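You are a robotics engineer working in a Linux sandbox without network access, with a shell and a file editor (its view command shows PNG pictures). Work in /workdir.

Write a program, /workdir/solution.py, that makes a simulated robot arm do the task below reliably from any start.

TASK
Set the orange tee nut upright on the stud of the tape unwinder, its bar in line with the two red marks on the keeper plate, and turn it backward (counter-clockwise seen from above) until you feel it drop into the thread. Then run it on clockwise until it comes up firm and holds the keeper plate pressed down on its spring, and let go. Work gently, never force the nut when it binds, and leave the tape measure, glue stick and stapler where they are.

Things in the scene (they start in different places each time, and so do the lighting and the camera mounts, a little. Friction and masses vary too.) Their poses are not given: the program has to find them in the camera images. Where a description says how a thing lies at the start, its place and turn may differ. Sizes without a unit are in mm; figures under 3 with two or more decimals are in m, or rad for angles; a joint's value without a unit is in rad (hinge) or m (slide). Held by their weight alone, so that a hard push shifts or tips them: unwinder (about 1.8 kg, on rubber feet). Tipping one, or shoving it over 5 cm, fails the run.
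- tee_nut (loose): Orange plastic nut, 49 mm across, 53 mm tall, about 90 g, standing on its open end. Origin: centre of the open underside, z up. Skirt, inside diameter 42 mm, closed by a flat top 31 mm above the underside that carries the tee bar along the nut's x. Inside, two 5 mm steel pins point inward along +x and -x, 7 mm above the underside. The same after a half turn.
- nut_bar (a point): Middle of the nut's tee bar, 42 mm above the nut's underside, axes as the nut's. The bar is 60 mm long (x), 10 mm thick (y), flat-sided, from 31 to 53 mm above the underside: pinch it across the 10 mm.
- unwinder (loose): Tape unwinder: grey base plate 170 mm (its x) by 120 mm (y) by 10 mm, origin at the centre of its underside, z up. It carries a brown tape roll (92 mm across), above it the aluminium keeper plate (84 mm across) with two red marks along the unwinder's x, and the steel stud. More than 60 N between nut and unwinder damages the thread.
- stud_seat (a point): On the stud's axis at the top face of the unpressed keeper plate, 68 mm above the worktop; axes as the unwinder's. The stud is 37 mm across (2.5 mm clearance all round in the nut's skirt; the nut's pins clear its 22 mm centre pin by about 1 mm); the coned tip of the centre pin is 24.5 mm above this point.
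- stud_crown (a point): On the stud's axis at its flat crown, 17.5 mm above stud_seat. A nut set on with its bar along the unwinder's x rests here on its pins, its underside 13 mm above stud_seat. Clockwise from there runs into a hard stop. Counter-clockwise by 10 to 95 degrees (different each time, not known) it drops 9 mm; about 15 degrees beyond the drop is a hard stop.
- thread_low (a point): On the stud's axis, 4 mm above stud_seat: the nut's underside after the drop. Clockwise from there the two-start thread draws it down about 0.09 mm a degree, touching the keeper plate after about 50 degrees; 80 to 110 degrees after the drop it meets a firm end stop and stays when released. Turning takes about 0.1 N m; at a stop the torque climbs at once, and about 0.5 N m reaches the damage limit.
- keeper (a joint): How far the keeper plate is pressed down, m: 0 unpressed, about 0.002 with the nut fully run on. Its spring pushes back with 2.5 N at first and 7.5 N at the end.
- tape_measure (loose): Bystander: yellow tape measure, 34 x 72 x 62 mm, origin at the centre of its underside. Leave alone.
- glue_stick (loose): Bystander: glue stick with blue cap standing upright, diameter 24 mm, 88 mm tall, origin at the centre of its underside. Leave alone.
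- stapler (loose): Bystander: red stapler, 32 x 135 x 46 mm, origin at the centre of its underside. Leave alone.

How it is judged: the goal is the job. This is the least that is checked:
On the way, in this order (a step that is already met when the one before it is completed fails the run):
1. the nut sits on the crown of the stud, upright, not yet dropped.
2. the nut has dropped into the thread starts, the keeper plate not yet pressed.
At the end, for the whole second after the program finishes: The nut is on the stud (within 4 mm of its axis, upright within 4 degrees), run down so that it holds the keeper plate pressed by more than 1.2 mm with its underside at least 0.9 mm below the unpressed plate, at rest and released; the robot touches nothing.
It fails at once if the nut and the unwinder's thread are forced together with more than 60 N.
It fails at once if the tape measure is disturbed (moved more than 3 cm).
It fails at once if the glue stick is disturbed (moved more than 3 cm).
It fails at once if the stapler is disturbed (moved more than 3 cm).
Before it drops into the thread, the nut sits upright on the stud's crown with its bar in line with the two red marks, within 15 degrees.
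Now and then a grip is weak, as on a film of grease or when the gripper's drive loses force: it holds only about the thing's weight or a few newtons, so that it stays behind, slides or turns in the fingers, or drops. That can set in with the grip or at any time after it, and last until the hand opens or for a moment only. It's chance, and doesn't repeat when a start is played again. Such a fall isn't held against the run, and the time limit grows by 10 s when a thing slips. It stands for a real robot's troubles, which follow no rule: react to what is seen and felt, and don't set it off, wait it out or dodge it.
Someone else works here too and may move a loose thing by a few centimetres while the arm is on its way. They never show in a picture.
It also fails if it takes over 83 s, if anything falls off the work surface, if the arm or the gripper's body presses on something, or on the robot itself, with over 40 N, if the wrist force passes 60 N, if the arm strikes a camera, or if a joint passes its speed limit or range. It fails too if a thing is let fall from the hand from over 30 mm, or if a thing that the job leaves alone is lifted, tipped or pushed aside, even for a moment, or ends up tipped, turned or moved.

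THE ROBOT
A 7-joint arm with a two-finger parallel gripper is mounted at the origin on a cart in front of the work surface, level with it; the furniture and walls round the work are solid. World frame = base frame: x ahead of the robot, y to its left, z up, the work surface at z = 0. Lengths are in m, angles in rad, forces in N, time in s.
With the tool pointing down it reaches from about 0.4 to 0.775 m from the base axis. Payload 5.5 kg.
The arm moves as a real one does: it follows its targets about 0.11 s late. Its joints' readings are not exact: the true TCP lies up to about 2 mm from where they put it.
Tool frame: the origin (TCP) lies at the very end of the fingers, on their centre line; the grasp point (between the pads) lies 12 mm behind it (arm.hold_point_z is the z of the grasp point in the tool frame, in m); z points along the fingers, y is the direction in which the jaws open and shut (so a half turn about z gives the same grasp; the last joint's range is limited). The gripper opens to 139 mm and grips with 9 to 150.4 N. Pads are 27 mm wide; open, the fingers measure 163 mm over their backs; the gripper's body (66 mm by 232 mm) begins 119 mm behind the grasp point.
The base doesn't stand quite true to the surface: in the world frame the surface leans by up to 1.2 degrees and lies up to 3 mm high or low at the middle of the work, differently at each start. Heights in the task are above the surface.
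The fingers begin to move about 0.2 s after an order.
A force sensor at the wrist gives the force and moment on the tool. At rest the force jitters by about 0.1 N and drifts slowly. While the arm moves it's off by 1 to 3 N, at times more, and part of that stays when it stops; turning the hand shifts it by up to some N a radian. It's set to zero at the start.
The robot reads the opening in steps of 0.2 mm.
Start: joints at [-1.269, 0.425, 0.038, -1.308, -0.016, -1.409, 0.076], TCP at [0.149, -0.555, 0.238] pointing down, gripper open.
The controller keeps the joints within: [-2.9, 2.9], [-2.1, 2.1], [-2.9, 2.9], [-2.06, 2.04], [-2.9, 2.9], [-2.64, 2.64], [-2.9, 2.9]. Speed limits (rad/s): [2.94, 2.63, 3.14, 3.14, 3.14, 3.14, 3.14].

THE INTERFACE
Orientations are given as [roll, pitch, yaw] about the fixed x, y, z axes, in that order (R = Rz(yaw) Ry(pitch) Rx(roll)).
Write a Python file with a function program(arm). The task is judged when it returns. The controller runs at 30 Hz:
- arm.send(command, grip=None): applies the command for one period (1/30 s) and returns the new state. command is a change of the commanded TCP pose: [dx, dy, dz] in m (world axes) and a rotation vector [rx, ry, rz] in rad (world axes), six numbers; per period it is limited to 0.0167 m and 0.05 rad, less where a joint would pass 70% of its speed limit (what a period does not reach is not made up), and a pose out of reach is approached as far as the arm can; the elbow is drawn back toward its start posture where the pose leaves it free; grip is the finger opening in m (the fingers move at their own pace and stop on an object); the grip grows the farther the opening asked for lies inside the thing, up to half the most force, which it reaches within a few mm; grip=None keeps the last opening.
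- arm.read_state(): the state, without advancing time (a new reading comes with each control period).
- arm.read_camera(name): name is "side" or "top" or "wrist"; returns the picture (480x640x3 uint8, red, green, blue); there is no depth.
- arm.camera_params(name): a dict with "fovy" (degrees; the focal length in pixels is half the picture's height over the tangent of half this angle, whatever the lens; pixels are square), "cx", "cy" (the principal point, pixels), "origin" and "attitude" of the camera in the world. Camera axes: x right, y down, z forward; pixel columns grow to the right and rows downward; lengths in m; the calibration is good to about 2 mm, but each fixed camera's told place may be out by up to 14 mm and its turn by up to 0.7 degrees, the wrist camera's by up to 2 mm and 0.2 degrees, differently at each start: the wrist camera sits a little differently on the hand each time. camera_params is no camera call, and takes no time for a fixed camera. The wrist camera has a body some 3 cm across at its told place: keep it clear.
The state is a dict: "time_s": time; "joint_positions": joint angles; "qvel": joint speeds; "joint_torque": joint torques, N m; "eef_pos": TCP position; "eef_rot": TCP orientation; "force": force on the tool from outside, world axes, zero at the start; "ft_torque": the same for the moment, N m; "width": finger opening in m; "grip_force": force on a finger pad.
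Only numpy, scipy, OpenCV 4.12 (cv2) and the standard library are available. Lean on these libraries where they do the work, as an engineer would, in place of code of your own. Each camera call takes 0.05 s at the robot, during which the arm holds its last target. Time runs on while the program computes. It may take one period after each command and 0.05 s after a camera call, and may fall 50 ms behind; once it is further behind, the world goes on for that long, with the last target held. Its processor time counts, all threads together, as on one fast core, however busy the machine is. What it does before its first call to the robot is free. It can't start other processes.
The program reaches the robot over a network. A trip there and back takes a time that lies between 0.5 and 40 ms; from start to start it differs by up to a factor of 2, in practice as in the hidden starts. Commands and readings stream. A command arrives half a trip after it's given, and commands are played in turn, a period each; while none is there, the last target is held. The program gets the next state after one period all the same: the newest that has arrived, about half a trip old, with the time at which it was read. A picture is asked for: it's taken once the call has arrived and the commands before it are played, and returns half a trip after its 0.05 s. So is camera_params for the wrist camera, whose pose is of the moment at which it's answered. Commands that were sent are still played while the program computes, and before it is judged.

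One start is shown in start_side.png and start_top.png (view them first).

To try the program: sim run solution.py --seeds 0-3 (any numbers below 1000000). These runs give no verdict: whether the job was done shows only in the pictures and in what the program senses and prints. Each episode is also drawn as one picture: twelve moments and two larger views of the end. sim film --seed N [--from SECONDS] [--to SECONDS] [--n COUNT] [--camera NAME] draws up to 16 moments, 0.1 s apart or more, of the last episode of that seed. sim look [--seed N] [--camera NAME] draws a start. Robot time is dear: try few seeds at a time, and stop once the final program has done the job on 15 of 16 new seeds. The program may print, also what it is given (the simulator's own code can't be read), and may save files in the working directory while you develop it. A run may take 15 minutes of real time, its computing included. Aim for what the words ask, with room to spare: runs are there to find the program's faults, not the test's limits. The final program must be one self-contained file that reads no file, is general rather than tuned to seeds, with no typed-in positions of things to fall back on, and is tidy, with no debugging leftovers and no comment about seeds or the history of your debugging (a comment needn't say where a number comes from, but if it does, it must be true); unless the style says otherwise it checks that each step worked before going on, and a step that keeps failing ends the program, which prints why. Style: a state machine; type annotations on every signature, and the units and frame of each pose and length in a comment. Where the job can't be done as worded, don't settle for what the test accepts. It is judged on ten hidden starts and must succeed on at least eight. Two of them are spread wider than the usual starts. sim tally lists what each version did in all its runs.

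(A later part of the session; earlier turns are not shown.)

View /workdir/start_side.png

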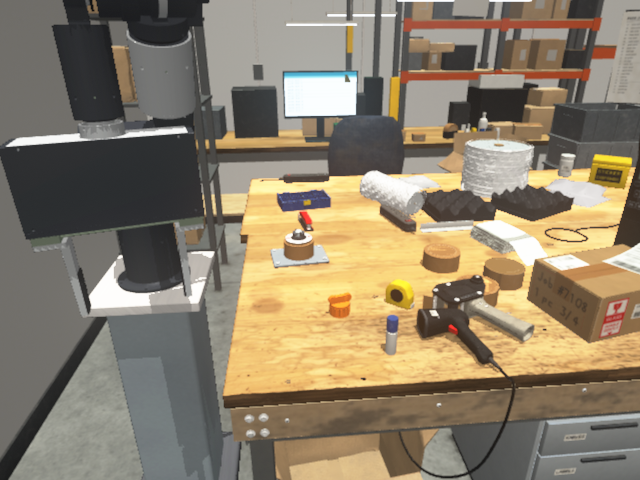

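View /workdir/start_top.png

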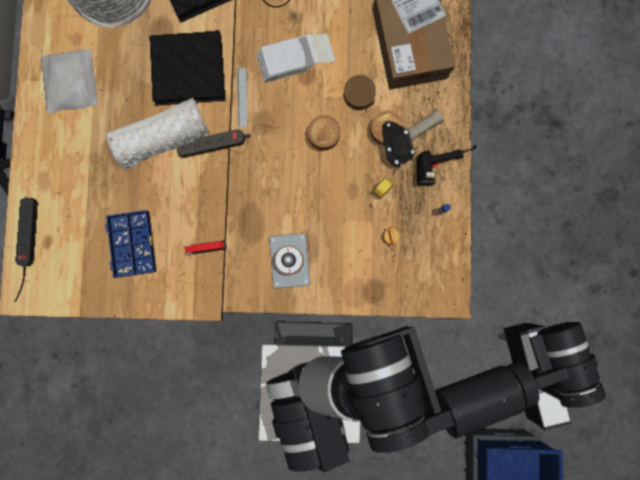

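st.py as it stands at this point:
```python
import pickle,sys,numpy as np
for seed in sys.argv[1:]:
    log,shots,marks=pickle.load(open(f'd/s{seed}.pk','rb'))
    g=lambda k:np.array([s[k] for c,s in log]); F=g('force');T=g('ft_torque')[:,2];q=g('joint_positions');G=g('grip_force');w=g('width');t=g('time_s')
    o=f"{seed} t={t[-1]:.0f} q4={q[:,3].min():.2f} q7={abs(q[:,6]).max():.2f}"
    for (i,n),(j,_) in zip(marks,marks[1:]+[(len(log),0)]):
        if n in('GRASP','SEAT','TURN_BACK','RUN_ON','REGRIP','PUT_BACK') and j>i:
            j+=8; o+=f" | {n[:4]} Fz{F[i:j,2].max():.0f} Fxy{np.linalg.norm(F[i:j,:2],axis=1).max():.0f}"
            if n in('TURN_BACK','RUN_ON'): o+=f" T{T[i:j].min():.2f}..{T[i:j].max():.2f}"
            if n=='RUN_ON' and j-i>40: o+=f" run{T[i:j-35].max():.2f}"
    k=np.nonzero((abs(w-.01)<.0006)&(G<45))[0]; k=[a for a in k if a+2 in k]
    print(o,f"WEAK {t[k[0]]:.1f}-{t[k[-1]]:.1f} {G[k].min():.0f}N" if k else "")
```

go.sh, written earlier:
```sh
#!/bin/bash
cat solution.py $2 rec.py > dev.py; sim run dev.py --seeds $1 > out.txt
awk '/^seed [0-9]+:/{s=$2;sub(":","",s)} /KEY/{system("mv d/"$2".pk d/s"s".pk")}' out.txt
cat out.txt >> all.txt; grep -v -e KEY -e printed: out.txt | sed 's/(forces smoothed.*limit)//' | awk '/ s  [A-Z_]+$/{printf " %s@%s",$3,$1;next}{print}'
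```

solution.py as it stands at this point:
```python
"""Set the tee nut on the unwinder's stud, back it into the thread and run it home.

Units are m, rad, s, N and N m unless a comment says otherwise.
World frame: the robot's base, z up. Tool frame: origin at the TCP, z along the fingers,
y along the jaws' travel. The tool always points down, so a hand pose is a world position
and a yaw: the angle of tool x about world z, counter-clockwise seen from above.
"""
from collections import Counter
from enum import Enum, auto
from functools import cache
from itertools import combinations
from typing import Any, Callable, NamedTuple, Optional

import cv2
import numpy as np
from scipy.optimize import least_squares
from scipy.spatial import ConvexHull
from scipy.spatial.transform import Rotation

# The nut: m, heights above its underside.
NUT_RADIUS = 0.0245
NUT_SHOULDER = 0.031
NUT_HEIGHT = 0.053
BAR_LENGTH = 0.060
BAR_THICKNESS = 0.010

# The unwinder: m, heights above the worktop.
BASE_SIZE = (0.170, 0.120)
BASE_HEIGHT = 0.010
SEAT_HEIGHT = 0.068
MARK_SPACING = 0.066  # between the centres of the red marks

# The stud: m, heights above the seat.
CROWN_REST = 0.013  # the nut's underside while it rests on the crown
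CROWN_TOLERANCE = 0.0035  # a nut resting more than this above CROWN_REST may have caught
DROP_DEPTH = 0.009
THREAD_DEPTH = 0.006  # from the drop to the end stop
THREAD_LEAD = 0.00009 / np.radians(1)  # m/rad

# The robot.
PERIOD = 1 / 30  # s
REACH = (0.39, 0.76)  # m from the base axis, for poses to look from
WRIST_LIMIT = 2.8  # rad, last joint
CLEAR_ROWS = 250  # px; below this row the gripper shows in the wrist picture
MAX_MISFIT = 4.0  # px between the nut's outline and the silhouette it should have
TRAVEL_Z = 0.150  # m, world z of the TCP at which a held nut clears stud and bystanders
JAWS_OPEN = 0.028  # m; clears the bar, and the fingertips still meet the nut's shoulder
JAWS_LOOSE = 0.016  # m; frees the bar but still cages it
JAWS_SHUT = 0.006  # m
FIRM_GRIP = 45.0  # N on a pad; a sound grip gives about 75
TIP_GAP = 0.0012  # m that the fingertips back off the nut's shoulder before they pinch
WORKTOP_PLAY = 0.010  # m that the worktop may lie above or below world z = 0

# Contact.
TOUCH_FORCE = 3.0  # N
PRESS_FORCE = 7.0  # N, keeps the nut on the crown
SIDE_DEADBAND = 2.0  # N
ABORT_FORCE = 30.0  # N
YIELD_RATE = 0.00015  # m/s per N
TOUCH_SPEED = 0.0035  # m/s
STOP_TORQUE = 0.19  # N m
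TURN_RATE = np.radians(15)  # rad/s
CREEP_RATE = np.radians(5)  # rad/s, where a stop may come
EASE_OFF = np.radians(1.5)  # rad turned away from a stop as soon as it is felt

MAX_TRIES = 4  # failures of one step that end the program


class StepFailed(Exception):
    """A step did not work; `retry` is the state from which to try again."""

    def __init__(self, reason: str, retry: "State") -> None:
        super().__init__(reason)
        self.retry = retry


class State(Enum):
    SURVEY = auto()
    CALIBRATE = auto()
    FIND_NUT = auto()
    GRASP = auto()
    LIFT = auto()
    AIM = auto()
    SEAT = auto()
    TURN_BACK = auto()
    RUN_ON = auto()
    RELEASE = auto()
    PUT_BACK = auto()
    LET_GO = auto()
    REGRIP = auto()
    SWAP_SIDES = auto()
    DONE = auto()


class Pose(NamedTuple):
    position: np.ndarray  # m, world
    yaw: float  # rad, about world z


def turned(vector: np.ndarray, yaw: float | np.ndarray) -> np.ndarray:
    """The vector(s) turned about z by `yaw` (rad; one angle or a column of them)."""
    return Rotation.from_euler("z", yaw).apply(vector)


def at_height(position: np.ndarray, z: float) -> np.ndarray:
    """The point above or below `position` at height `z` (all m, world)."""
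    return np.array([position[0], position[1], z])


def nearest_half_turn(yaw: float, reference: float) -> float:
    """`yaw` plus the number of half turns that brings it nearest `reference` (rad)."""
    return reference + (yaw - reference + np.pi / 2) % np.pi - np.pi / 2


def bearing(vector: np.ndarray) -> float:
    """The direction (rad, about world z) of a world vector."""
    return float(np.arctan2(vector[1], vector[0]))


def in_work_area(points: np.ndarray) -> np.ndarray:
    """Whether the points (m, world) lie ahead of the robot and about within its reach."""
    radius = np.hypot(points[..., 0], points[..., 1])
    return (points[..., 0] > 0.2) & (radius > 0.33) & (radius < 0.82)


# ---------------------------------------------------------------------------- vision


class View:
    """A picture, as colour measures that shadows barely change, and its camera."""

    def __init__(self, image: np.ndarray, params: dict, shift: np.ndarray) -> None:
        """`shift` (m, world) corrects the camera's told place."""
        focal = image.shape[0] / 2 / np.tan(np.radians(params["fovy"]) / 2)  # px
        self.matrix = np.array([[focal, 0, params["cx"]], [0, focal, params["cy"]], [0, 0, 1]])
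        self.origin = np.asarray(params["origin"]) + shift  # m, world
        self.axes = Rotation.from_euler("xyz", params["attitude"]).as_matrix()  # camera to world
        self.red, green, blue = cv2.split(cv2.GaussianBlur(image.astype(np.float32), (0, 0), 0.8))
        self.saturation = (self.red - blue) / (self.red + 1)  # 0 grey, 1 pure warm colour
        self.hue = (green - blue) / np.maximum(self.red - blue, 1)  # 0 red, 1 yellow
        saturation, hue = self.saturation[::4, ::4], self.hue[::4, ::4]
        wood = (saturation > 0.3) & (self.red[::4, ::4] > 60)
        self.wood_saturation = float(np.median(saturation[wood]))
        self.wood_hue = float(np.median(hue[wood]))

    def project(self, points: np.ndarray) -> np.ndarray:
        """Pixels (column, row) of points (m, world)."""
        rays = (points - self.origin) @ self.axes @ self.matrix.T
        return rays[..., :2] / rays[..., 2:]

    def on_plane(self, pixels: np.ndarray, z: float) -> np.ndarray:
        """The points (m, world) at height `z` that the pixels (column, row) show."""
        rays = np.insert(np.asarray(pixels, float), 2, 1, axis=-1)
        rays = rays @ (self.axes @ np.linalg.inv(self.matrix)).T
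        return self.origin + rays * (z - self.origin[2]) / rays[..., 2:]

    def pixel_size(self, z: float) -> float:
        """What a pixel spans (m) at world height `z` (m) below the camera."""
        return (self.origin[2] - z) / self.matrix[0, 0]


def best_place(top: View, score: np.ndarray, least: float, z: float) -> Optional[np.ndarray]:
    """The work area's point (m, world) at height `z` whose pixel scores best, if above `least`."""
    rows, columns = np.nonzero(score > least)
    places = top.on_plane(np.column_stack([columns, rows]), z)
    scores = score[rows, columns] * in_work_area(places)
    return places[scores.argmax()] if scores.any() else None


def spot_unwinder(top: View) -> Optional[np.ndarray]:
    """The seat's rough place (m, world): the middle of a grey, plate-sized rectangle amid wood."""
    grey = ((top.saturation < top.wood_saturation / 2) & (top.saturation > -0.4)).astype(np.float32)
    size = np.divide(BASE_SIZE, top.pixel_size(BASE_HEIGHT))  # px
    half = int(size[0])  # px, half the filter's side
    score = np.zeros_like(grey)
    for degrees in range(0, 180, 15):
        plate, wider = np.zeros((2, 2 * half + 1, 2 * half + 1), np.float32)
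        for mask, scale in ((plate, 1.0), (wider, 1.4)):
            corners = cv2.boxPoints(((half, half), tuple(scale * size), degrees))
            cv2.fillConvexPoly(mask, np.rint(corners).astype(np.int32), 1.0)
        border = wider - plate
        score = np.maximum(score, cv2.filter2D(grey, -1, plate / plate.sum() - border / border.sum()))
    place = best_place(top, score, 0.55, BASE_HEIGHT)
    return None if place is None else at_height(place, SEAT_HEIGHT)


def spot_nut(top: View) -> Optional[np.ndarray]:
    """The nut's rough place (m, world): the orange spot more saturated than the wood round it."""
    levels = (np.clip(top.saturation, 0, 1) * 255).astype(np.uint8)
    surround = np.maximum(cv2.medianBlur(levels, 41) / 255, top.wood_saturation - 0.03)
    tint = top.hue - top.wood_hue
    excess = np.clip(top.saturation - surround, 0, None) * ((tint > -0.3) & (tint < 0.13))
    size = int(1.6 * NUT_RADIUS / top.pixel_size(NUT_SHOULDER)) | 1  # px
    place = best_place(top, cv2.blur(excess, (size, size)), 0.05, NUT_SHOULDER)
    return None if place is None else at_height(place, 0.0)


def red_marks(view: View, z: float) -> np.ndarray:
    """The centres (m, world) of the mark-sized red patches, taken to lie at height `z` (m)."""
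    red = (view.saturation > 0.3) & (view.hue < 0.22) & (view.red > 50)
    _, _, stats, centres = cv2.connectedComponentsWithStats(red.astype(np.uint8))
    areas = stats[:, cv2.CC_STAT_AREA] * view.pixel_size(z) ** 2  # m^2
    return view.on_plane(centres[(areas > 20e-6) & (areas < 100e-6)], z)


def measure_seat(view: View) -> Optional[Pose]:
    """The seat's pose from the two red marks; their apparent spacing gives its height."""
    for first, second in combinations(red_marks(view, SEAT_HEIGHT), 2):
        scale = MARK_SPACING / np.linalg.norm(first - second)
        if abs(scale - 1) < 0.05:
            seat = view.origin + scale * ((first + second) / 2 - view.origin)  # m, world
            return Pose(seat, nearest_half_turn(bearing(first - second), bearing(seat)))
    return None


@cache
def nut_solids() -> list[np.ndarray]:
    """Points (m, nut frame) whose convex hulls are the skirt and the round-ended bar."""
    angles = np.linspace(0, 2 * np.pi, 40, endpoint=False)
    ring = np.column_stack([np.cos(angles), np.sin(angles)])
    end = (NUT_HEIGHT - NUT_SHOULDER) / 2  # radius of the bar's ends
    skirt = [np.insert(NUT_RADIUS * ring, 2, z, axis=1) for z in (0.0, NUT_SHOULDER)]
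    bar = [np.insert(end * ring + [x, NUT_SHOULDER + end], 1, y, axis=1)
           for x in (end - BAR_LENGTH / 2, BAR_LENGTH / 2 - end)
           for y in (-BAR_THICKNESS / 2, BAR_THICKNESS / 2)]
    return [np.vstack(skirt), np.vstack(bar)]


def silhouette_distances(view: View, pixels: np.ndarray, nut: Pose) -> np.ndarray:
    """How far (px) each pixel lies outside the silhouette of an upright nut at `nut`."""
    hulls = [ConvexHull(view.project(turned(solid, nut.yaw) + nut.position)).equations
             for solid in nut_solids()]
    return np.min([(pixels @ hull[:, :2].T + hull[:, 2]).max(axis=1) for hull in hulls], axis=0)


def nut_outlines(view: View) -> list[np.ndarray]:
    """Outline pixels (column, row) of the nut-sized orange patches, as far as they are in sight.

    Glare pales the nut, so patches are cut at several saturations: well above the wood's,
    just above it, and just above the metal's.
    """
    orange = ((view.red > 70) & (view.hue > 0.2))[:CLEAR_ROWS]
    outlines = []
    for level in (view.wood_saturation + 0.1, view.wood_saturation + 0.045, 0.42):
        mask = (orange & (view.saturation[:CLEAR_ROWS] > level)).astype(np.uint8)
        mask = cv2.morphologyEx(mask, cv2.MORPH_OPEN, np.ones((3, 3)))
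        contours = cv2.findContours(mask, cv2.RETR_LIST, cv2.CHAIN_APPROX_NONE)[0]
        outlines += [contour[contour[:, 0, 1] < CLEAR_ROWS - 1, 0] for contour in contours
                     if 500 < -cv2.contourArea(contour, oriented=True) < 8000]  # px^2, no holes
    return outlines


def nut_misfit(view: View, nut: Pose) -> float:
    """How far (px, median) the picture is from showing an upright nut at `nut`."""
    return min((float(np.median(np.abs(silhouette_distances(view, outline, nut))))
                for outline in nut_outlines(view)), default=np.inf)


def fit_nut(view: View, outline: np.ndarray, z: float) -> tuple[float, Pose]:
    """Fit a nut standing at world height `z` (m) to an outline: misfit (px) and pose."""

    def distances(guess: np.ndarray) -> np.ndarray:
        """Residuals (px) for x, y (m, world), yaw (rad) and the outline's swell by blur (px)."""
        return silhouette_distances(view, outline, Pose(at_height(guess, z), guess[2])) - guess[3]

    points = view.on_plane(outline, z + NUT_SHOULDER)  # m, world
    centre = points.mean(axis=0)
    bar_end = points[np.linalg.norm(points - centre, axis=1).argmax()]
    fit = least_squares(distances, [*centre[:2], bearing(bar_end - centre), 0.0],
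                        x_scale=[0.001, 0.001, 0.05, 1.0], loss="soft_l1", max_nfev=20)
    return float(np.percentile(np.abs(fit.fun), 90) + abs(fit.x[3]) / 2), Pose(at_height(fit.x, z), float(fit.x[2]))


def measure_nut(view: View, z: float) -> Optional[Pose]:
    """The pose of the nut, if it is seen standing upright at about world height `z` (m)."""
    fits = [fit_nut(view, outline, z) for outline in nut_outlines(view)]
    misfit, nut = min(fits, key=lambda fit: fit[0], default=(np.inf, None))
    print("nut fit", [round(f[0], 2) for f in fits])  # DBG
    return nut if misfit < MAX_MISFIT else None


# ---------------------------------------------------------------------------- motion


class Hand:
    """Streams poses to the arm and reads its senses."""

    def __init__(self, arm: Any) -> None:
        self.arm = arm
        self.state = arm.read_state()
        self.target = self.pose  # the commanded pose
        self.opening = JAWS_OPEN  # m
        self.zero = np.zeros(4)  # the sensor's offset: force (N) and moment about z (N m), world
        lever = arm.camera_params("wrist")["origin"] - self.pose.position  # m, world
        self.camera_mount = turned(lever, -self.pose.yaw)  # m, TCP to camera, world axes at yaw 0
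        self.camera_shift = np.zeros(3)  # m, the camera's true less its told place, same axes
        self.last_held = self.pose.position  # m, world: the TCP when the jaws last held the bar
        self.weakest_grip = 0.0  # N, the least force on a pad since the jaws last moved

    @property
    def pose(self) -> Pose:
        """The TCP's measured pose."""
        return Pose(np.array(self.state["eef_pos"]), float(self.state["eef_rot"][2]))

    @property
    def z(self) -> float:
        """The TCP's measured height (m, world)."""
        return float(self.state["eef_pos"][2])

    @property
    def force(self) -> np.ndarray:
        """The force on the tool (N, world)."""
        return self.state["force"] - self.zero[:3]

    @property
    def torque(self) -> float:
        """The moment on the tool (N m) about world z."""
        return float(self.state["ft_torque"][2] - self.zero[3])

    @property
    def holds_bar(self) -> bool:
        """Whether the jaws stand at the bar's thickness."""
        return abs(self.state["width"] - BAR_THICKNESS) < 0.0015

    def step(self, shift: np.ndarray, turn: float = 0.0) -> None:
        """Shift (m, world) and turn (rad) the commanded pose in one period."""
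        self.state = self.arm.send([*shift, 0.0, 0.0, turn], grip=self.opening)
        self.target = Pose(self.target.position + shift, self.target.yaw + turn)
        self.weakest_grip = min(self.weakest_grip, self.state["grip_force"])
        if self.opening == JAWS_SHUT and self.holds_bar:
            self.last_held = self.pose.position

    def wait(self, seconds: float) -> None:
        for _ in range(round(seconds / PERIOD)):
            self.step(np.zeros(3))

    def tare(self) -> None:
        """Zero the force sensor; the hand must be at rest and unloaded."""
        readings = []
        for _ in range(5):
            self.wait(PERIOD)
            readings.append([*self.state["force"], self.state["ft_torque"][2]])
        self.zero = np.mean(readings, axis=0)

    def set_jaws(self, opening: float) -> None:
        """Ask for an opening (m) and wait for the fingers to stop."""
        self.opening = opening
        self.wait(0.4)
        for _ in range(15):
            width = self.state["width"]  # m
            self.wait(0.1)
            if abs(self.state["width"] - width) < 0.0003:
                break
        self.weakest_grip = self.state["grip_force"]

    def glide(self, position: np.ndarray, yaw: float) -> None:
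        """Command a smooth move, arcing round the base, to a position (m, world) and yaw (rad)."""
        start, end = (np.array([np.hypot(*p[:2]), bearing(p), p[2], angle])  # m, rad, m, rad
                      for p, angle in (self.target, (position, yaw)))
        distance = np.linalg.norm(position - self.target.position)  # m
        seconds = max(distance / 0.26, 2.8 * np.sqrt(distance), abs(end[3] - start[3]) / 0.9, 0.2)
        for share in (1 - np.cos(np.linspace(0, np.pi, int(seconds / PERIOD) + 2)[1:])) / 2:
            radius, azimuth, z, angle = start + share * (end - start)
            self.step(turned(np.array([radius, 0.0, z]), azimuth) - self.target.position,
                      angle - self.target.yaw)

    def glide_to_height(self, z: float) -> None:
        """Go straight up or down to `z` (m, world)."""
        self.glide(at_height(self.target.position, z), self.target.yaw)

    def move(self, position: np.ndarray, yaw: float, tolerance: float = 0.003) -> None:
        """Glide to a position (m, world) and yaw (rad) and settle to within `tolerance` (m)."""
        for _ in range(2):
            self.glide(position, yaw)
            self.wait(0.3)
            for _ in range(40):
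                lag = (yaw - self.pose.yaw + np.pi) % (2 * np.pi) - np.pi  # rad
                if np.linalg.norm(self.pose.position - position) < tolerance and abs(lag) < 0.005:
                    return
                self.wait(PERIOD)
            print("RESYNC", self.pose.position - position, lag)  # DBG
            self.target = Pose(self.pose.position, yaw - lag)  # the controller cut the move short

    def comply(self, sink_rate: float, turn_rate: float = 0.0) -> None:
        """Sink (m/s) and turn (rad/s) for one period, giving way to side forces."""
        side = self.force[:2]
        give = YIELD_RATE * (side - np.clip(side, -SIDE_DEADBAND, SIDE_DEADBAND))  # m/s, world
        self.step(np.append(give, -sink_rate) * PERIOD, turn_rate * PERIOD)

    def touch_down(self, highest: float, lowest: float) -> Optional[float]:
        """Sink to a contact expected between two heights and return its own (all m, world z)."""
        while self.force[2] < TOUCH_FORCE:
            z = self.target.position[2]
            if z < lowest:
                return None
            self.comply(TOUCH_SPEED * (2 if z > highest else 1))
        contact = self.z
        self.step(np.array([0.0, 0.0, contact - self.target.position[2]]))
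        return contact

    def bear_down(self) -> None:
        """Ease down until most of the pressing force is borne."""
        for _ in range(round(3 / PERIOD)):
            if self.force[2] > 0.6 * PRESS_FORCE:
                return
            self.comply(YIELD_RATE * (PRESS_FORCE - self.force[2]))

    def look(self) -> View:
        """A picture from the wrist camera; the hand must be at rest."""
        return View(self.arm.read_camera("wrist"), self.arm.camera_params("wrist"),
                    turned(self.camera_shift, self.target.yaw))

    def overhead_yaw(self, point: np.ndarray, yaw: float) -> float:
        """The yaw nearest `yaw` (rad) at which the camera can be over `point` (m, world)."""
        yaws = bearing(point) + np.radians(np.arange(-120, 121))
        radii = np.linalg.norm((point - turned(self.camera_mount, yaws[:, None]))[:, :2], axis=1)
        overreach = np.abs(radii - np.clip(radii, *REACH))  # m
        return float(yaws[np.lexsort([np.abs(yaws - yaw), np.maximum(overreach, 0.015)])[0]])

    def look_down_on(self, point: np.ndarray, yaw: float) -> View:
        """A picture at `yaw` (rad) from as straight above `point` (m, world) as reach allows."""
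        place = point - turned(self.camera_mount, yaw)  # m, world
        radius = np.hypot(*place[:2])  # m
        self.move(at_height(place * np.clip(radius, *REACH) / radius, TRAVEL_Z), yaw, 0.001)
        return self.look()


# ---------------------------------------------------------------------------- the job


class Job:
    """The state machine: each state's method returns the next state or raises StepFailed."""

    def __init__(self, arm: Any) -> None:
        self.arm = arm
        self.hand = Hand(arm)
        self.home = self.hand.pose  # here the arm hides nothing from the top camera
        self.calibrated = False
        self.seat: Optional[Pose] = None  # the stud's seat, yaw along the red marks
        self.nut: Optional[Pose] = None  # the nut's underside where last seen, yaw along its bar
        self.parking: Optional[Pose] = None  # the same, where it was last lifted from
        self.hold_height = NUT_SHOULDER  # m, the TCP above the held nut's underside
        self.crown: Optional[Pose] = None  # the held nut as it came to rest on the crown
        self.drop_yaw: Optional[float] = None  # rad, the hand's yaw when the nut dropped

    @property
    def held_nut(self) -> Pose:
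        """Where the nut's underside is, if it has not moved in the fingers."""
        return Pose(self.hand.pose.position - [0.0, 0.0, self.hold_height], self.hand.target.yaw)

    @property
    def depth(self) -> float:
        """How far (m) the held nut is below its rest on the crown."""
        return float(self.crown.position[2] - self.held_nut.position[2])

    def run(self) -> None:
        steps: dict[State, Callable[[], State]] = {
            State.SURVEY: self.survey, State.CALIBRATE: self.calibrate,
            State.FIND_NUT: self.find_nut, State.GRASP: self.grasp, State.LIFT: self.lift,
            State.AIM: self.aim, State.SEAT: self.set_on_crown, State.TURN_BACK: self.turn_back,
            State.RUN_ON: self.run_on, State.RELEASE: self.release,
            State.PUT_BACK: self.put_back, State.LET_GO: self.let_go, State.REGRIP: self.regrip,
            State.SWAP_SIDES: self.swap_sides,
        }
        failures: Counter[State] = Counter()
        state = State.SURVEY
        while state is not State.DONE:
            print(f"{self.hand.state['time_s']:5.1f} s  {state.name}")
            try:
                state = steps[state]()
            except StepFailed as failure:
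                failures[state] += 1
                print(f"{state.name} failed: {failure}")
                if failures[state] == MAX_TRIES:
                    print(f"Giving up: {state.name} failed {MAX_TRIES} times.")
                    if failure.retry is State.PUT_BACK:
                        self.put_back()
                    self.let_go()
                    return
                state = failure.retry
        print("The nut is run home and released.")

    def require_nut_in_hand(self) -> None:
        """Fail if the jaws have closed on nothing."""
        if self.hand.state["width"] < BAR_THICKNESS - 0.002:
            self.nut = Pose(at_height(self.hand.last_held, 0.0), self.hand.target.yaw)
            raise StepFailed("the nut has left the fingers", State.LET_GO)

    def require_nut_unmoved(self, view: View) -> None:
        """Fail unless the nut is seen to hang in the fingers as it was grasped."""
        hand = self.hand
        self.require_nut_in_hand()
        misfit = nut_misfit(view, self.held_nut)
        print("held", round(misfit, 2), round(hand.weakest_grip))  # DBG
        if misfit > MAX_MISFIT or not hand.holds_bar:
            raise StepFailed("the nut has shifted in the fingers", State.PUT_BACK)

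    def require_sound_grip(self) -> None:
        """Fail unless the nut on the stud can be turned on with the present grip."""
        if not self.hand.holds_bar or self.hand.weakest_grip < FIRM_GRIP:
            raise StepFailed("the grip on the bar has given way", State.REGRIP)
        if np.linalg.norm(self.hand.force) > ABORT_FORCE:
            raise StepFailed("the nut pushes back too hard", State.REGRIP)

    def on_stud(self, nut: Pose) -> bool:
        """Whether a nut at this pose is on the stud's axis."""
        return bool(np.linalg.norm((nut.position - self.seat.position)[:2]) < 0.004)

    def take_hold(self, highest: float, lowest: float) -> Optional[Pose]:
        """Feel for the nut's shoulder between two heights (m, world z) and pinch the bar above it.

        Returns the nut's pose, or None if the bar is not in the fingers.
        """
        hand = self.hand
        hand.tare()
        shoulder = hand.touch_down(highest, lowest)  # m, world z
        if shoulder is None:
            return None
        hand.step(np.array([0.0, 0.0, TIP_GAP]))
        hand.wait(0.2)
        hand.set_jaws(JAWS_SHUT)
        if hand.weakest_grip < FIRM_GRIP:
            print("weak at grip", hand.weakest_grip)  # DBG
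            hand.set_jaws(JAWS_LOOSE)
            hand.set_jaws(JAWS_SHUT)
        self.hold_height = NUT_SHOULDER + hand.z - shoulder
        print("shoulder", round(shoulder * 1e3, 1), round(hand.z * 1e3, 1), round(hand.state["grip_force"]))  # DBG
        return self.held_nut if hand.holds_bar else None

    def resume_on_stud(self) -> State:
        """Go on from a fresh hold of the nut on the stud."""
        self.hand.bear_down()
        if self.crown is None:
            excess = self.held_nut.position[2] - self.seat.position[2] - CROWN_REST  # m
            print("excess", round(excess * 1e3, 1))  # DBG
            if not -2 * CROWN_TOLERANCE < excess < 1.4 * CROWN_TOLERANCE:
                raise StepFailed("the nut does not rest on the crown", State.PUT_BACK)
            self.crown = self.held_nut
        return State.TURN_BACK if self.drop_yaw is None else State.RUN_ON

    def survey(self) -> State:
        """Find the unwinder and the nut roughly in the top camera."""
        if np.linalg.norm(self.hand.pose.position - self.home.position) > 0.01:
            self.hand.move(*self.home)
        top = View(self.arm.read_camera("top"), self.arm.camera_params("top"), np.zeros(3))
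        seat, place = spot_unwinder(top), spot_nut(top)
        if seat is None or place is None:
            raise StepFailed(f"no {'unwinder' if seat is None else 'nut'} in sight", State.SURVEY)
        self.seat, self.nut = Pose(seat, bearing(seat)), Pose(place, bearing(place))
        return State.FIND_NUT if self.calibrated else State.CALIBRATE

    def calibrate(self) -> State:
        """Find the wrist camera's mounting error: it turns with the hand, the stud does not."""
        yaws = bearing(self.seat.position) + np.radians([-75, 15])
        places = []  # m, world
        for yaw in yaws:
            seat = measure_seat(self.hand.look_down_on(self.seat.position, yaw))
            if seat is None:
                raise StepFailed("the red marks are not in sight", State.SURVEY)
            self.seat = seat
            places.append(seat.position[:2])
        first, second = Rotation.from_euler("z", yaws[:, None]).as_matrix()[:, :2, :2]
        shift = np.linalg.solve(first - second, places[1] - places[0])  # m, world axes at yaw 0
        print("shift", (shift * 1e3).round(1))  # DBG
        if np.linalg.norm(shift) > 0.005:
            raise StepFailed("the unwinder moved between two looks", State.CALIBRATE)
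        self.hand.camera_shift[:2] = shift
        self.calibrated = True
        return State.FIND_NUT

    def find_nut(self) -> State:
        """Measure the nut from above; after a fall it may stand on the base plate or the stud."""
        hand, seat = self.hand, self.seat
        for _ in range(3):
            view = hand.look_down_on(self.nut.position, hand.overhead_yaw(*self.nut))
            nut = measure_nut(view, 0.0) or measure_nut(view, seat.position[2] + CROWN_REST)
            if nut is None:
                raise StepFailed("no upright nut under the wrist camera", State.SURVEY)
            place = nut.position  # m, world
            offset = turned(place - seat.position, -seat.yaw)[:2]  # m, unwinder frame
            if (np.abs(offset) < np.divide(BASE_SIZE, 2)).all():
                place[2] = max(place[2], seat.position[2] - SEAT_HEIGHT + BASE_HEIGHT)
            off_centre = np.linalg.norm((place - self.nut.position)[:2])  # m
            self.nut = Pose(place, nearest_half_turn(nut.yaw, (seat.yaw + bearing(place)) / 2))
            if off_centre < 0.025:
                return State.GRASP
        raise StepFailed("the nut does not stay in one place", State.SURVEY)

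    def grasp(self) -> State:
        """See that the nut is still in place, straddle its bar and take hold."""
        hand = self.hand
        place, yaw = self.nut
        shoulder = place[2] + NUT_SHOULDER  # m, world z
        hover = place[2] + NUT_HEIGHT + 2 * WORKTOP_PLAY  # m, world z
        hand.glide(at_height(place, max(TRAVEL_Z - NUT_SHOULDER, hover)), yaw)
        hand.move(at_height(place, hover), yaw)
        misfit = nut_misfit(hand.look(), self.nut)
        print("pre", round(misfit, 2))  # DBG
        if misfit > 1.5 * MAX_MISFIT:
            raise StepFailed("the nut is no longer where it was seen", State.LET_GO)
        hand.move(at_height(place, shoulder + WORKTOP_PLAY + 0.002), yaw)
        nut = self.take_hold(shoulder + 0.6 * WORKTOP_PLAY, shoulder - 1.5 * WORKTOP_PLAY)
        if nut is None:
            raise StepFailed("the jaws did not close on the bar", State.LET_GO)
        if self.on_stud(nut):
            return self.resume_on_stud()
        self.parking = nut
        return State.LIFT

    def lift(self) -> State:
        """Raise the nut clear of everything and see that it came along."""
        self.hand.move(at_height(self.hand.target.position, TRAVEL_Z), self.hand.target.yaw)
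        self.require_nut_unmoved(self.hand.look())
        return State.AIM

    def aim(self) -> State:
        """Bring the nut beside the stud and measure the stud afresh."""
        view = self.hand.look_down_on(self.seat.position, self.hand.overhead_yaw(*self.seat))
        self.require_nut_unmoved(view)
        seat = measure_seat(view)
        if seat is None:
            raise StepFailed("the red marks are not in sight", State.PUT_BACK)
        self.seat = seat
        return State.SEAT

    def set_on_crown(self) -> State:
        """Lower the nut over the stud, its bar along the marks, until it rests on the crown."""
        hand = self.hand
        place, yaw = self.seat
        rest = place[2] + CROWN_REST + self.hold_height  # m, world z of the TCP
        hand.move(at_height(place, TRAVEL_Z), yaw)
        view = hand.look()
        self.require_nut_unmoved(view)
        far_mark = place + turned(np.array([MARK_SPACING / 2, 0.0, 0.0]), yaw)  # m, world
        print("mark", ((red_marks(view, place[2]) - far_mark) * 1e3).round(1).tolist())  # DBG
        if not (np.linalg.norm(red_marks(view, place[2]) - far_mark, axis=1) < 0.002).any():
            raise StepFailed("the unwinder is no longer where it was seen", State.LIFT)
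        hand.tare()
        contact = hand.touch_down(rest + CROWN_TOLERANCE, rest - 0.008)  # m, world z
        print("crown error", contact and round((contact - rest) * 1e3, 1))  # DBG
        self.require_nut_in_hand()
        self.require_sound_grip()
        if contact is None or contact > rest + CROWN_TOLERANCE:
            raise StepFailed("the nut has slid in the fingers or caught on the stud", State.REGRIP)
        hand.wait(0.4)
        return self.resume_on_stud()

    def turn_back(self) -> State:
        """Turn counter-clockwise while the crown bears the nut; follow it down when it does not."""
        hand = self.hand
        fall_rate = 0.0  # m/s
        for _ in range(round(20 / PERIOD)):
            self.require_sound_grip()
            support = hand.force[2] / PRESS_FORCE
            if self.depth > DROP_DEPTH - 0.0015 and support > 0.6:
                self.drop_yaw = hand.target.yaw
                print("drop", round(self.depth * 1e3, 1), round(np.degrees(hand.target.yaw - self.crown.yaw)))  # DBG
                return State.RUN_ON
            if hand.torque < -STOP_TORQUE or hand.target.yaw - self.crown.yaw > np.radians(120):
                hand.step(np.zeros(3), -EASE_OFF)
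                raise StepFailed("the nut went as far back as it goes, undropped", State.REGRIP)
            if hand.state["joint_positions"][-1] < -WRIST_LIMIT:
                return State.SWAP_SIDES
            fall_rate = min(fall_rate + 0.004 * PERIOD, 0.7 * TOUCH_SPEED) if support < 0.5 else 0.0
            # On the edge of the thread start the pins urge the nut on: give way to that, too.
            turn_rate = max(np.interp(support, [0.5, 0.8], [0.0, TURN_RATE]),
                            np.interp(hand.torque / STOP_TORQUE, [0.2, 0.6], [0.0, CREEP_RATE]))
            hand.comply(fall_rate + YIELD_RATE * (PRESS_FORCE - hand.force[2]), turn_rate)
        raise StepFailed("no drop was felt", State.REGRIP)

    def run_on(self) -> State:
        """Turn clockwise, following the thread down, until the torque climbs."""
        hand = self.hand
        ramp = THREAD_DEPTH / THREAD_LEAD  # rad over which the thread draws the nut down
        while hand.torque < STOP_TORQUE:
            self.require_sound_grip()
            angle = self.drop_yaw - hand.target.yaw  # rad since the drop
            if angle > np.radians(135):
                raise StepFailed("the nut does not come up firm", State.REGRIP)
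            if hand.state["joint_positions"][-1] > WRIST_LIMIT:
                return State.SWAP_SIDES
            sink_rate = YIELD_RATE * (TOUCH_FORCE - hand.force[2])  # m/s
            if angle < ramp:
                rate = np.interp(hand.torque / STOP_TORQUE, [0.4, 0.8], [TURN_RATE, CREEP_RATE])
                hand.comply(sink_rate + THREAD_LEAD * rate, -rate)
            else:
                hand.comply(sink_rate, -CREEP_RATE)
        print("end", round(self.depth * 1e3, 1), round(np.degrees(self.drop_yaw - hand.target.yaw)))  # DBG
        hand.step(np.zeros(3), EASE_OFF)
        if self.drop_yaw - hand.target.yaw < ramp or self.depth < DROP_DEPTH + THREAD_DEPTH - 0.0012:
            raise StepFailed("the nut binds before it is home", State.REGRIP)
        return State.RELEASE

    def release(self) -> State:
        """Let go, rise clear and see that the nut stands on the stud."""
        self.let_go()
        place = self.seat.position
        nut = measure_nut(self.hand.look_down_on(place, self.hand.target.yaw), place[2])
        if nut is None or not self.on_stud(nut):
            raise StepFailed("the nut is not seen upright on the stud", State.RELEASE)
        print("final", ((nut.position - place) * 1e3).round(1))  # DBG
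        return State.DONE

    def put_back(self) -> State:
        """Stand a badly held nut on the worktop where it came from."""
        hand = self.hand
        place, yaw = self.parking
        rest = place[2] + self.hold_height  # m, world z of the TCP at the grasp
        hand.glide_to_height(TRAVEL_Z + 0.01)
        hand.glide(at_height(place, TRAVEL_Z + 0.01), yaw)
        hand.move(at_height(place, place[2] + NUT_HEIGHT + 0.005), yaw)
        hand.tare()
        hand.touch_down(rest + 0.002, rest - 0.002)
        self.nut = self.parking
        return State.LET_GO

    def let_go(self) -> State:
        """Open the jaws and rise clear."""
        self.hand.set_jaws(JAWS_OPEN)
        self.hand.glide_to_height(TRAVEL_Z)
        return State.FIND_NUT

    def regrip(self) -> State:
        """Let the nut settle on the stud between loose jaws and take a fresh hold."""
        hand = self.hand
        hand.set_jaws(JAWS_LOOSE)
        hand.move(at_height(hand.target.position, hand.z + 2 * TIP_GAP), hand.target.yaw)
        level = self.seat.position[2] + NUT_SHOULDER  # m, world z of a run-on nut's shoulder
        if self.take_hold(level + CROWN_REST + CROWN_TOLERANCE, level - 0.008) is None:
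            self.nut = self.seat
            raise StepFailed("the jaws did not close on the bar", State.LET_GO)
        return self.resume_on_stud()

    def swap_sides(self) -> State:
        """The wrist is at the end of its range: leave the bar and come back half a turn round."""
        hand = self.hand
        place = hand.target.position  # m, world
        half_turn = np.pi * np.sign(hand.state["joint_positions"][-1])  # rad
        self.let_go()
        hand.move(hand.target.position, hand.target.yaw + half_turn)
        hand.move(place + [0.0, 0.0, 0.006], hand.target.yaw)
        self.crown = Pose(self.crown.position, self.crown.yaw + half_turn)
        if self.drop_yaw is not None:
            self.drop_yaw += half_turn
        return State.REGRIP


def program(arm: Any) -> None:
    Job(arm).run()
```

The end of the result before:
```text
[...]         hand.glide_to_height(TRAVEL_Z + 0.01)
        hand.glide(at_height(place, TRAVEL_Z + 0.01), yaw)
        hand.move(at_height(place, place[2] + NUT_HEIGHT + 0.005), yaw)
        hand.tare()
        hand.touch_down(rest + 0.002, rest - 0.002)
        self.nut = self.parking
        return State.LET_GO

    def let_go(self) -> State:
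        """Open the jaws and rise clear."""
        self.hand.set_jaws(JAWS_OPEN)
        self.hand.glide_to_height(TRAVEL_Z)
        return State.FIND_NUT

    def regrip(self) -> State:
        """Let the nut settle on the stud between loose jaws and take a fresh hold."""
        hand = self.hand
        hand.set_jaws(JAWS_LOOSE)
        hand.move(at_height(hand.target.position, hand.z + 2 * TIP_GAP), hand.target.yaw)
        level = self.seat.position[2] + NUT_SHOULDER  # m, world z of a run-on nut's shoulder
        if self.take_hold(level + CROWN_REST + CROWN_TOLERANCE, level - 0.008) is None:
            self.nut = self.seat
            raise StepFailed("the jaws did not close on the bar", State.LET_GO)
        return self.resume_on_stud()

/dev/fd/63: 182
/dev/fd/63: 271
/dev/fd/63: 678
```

```bash
cd /workdir; cat ed.py - > e5.py <<'E'
span("        view = self.hand.look_down_on(self.seat.position, self.hand.overhead","    def set_on_crown",'''        yaw = self.hand.overhead_yaw(*self.seat)
        # If the unwinder was moved, the nut may hide a mark: then look from further aside.
        for aside in (0.0, 0.05):  # m, to the hand's right
            point = self.seat.position + turned(np.array([0.0, -aside, 0.0]), yaw)  # m, world
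            view = self.hand.look_down_on(point, yaw)
            self.require_nut_unmoved(view)
            seat = measure_seat(view)
            if seat is not None:
                self.seat = seat
                return State.SEAT
        raise StepFailed("the red marks are not in sight", State.PUT_BACK)

''')
rep('''        self.seat, self.nut = Pose(seat, bearing(seat)), Pose(place, bearing(place))
        return State.FIND_NUT if self.calibrated else State.CALIBRATE
''','''        self.nut = Pose(place, bearing(place))
        if self.calibrated:
            return State.FIND_NUT
        self.seat = Pose(seat, bearing(seat))
        return State.CALIBRATE
''')
rep('''        score = np.maximum(score, cv2.filter2D(grey, -1, plate / plate.sum() - border / border.sum()))
''','''        kernel = plate / plate.sum() - border / border.sum()
        score = np.maximum(score, cv2.filter2D(grey, -1, kernel))
''')
rep('''    return float(np.percentile(np.abs(fit.fun), 90) + abs(fit.x[3]) / 2), Pose(''','''    misfit = float(np.percentile(np.abs(fit.fun), 90) + abs(fit.x[3]) / 2)
    return misfit, Pose(''')
rep('''        if self.drop_yaw - hand.target.yaw < ramp or self.depth < DROP_DEPTH + THREAD_DEPTH - 0.0012:
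''','''        shortfall = DROP_DEPTH + THREAD_DEPTH - self.depth  # m
        if self.drop_yaw - hand.target.yaw < ramp or shortfall > 0.0012:
''')
rep("# The stud: m, heights above the seat.","# The stud: m, along its axis.")
rep("# the nut's underside while it rests on the crown","# the nut's underside above the seat while it rests on the crown")
rep("# m, world z of a run-on nut's shoulder","# m, world z of a seated nut's shoulder")
rep("Tool frame: origin at the TCP, z along the fingers,\ny along","The nut's and the unwinder's frames have their origins at\nthe centres of their undersides, z up. Tool frame: origin at the TCP, z along the fingers,\ny along")
save()
E
python3 e5.py; python3 - <<'E' > near
import solution as S, glob, cv2, numpy as np
P={'fovy': 45.15, 'cx': 322.3, 'cy': 230.2, 'origin':[0.4085491 , 0.00359818, 1.87226361], 'attitude':[-3.10408383e+00,  1.04714380e-03, -1.58983948e+00]}
print(min((np.hypot(*S.spot_nut(S.View(cv2.imread(f)[...,::-1],P,np.zeros(3)))[:2]),f[4:-4]) for f in glob.glob('top/*.png'))[1])
E
cat > x.py <<'E'

# test rig: the remembered unwinder is 4 cm off, as if it had been moved toward the hand
_c=Job.calibrate
def c(self):
    r=_c(self); self.seat=Pose(self.seat.position+turned(np.array([.036,.016,0]),self.hand.overhead_yaw(*self.seat)),self.seat.yaw); print("nut r",np.hypot(*self.nut.position[:2])); return r
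Job.calibrate=c
E
./go.sh $(cat near) x.py; python3 st.py $(cat near)
```

```text

seed 167: ran (48.79 s, 0.38 s of it while the program computed)
  peaks : {'wrist_N': 14.68, 'joint_speed': 0.48}; upsets: ['tee_nut was moved 17 mm at 6.7 s']
 SURVEY@0.0 CALIBRATE@0.0 [shift [-1.5 -1.2]] [nut r 0.4293444823935058] FIND_NUT@5.8 [nut fit [0.99, 1.47]] GRASP@7.8 [pre 0.77] [shoulder 29.7 31.1 75] LIFT@14.7 [held 0.73 75] AIM@16.0 [held 0.89 75] [held 1.25 75] SEAT@19.1 [held 0.67 75] [mark [[0.5, -1.0, 0.0]]] [crown error -1.2] [excess -1.3] TURN_BACK@27.1 [drop 9.0 76] RUN_ON@35.7 [end 14.6 91] RELEASE@44.9 [nut fit [9.4, 2.13, 25.08, 1.52]] [final [-0.3 -0.6  0. ]] [The nut is run home and released.]1 run
167 t=47 q4=-1.97 q7=1.55 | GRAS Fz15 Fxy2 | SEAT Fz13 Fxy2 | TURN Fz13 Fxy3 T-0.04..0.09 | RUN_ Fz8 Fxy2 T-0.02..0.26 run0.07
```

```bash
cd /workdir; cp solution.py dbg.py; sed -i '/# DBG/d' solution.py; awk 'length>100{print FNR": "$0}' solution.py; sim run solution.py --seeds 1000-1007 > f1.txt; grep -v -E ' s  [A-Z_]+$|printed' f1.txt | sed 's/(forces smoothed.*limit)//'
```

```text
seed 1000: ran (48.86 s, 0.38 s of it while the program computed)
  peaks : {'wrist_N': 14.64, 'joint_speed': 0.48}; upsets: ['tee_nut was moved 30 mm at 1.6 s']
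    The nut is run home and released.
seed 1001: ran (45.51 s, 0.28 s of it while the program computed)
  peaks : {'wrist_N': 14.4, 'joint_speed': 0.49}; upsets: ['tee_nut was moved 31 mm at 2.0 s']
    The nut is run home and released.
seed 1002: ran (45.0 s, 0.33 s of it while the program computed)
  peaks : {'wrist_N': 22.82, 'joint_speed': 0.5}
    The nut is run home and released.
seed 1003: ran (49.53 s, 0.55 s of it while the program computed)
  peaks : {'wrist_N': 15.51, 'joint_speed': 0.48}; upsets: ['tee_nut was moved 34 mm at 1.8 s']
    The nut is run home and released.
seed 1004: ran (48.73 s, 0.38 s of it while the program computed)
  peaks : {'wrist_N': 15.14, 'joint_speed': 0.51}; upsets: ['tee_nut was moved 32 mm at 1.9 s']
    The nut is run home and released.
seed 1005: ran (50.58 s, 0.41 s of it while the program computed)
  peaks : {'wrist_N': 24.34, 'joint_speed': 0.47}
    The nut is run home and released.
seed 1006: ran (50.2 s, 0.3 s of it while the program computed)
  peaks : {'wrist_N': 15.2, 'joint_speed': 0.48}; upsets: ['tee_nut was moved 27 mm at 1.7 s']
    The nut is run home and released.
seed 1007: ran (49.26 s, 0.38 s of it while the program computed)
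  peaks : {'wrist_N': 13.93, 'joint_speed': 0.52}; upsets: ['tee_nut was moved 19 mm at 1.5 s']
    The nut is run home and released.
seed 1000 drawn, picture: /workdir/pics/film_36_1000.png
seed 1001 drawn, picture: /workdir/pics/film_36_1001.png
seed 1002 drawn, picture: /workdir/pics/film_36_1002.png
seed 1003 drawn, picture: /workdir/pics/film_36_1003.png
seed 1004 drawn, picture: /workdir/pics/film_36_1004.png
seed 1005 drawn, picture: /workdir/pics/film_36_1005.png
seed 1006 drawn, picture: /workdir/pics/film_36_1006.png
seed 1007 drawn, picture: /workdir/pics/film_36_1007.png
8 run
```

```bash
cd /workdir; sim run solution.py --seeds 1008-1015 > f2.txt; grep -v -E ' s  [A-Z_]+$|printed|drawn' f2.txt | sed 's/(forces smoothed.*limit)//'; sim tally solution.py; python3 -c "import cv2;print(cv2.imread('pics/film_36_1005.png').shape)"
```

View /workdir/pics/film_36_1005.png

```text
seed 1008: ran (50.32 s, 0.33 s of it while the program computed)
  peaks : {'wrist_N': 10.35, 'joint_speed': 0.51}; upsets: ['tee_nut was moved 19 mm at 1.4 s']
    The nut is run home and released.
seed 1009: ran (48.45 s, 0.38 s of it while the program computed)
  peaks : {'wrist_N': 16.53, 'joint_speed': 0.5}; upsets: ['tee_nut was moved 32 mm at 2.0 s']
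    The nut is run home and released.
seed 1010: ran (49.13 s, 0.36 s of it while the program computed)
  peaks : {'wrist_N': 14.44, 'joint_speed': 0.49}
    The nut is run home and released.
seed 1011: ran (47.34 s, 0.47 s of it while the program computed)
  peaks : {'wrist_N': 15.39, 'joint_speed': 0.49}; upsets: ['tee_nut was moved 32 mm at 1.8 s']
    The nut is run home and released.
seed 1012: ran (44.83 s, 0.32 s of it while the program computed)
  peaks : {'wrist_N': 12.04, 'joint_speed': 0.51}
    The nut is run home and released.
seed 1013: ran (49.06 s, 0.65 s of it while the program computed)
  peaks : {'wrist_N': 13.89, 'joint_speed': 0.48}; upsets: ['tee_nut was moved 30 mm at 2.1 s']
    The nut is run home and released.
seed 1014: ran (51.12 s, 0.34 s of it while the program computed)
  peaks : {'wrist_N': 20.63, 'joint_speed': 0.51}
    SEAT failed: the grip on the bar has given way
    The nut is run home and released.
seed 1015: ran (27.4 s, 1.48 s of it while the program computed)
  peaks : {'wrist_N': 1.78, 'joint_speed': 0.49}; upsets: ['tee_nut was moved 29 mm at 2.1 s']
    FIND_NUT failed: no upright nut under the wrist camera
    FIND_NUT failed: no upright nut under the wrist camera
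    FIND_NUT failed: no upright nut under the wrist camera
    FIND_NUT failed: no upright nut under the wrist camera
    Giving up: FIND_NUT failed 4 times.
8 run
versions 1-3: 4 runs
version 4, dev.py: 4 runs, on seeds 2,8,13,15; peak wrist force 23 N, highest fall 0 mm, largest shift of a thing to be left alone 0 mm
version 5, dev.py: 6 runs, on seeds 2,8,15,24,27,35; peak wrist force 28 N, highest fall 0 mm, largest shift of a thing to be left alone 0 mm
version 6, dev.py: 1 runs, on seeds 29; peak wrist force 20 N, highest fall 80 mm, largest shift of a thing to be left alone 3 mm
version 7, dev.py: 1 runs, on seeds 30; peak wrist force 13 N, highest fall 72 mm, largest shift of a thing to be left alone 0 mm
version 8, dev.py: 1 runs, on seeds 31; peak wrist force 12 N, highest fall 74 mm, largest shift of a thing to be left alone 1 mm
version 9, dev.py: 1 runs, on seeds 4; peak wrist force 60 N, highest fall 16 mm, largest shift of a thing to be left alone 0 mm
version 10, dev.py: 1 runs, on seeds 4; peak wrist force 16 N, highest fall 63 mm, largest shift of a thing to be left alone 0 mm
version 11, dev.py: 1 runs, on seeds 35; peak wrist force 16 N, highest fall 0 mm, largest shift of a thing to be left alone 0 mm
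version 12, dev.py: 6 runs, on seeds 40-45; peak wrist force 21 N, highest fall 0 mm, largest shift of a thing to be left alone 0 mm
version 13, dev.py: 1 runs, on seeds 42; peak wrist force 13 N, highest fall 0 mm, largest shift of a thing to be left alone 0 mm
version 14, dev.py: 1 runs, on seeds 167; peak wrist force 15 N, highest fall 0 mm, largest shift of a thing to be left alone 0 mm
version 15, solution.py as it stands: 16 runs, on seeds 1000-1015; peak wrist force 24 N, highest fall 0 mm, largest shift of a thing to be left alone 0 mm
(1125, 1200, 3)
```

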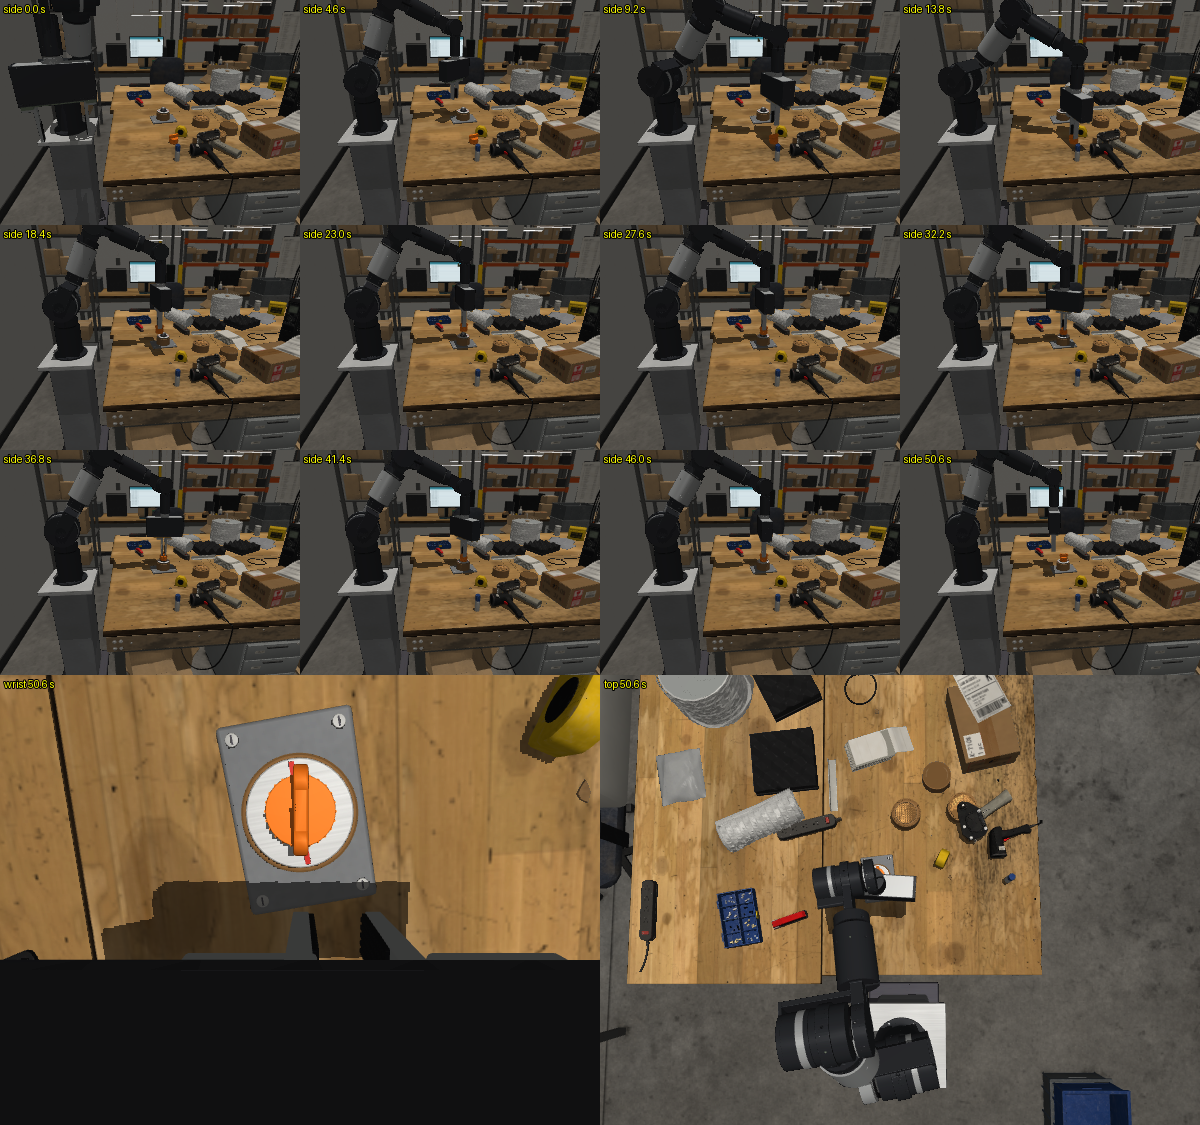

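```bash
cd /workdir; sed -n '/^seed 1015: /,/Giving/p' f2.txt | grep ' s  '; sim film --seed 1015 --from 26 --to 27 --n 1 --camera wrist | tee o; cp $(grep -o '/workdir.*png' o) m.png; ls pics/*1015*; cp pics/film_*_1015.png m2.png; grep -n -i -E 'DBG|seed|open\(' solution.py
```

View /workdir/m2.png

```text
      0.0 s  SURVEY
      0.0 s  CALIBRATE
      6.3 s  FIND_NUT
      8.4 s  SURVEY
     10.9 s  FIND_NUT
     13.7 s  SURVEY
     16.6 s  FIND_NUT
     19.4 s  SURVEY
     22.2 s  FIND_NUT
picture: /workdir/pics/part_1_1015.png
pics/film_44_1015.png
pics/part_1_1015.png
```

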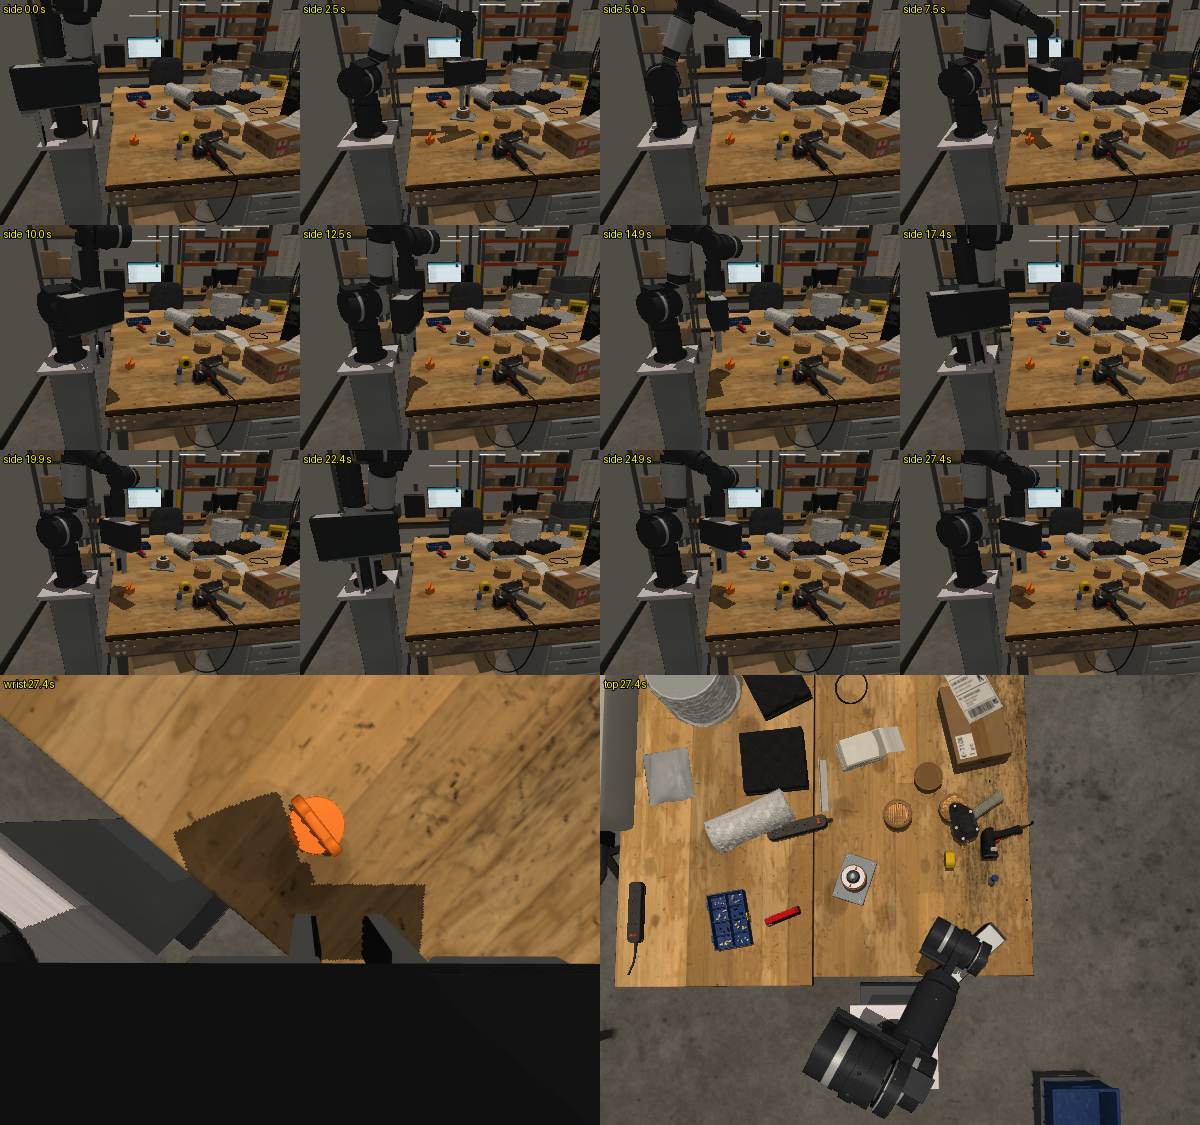

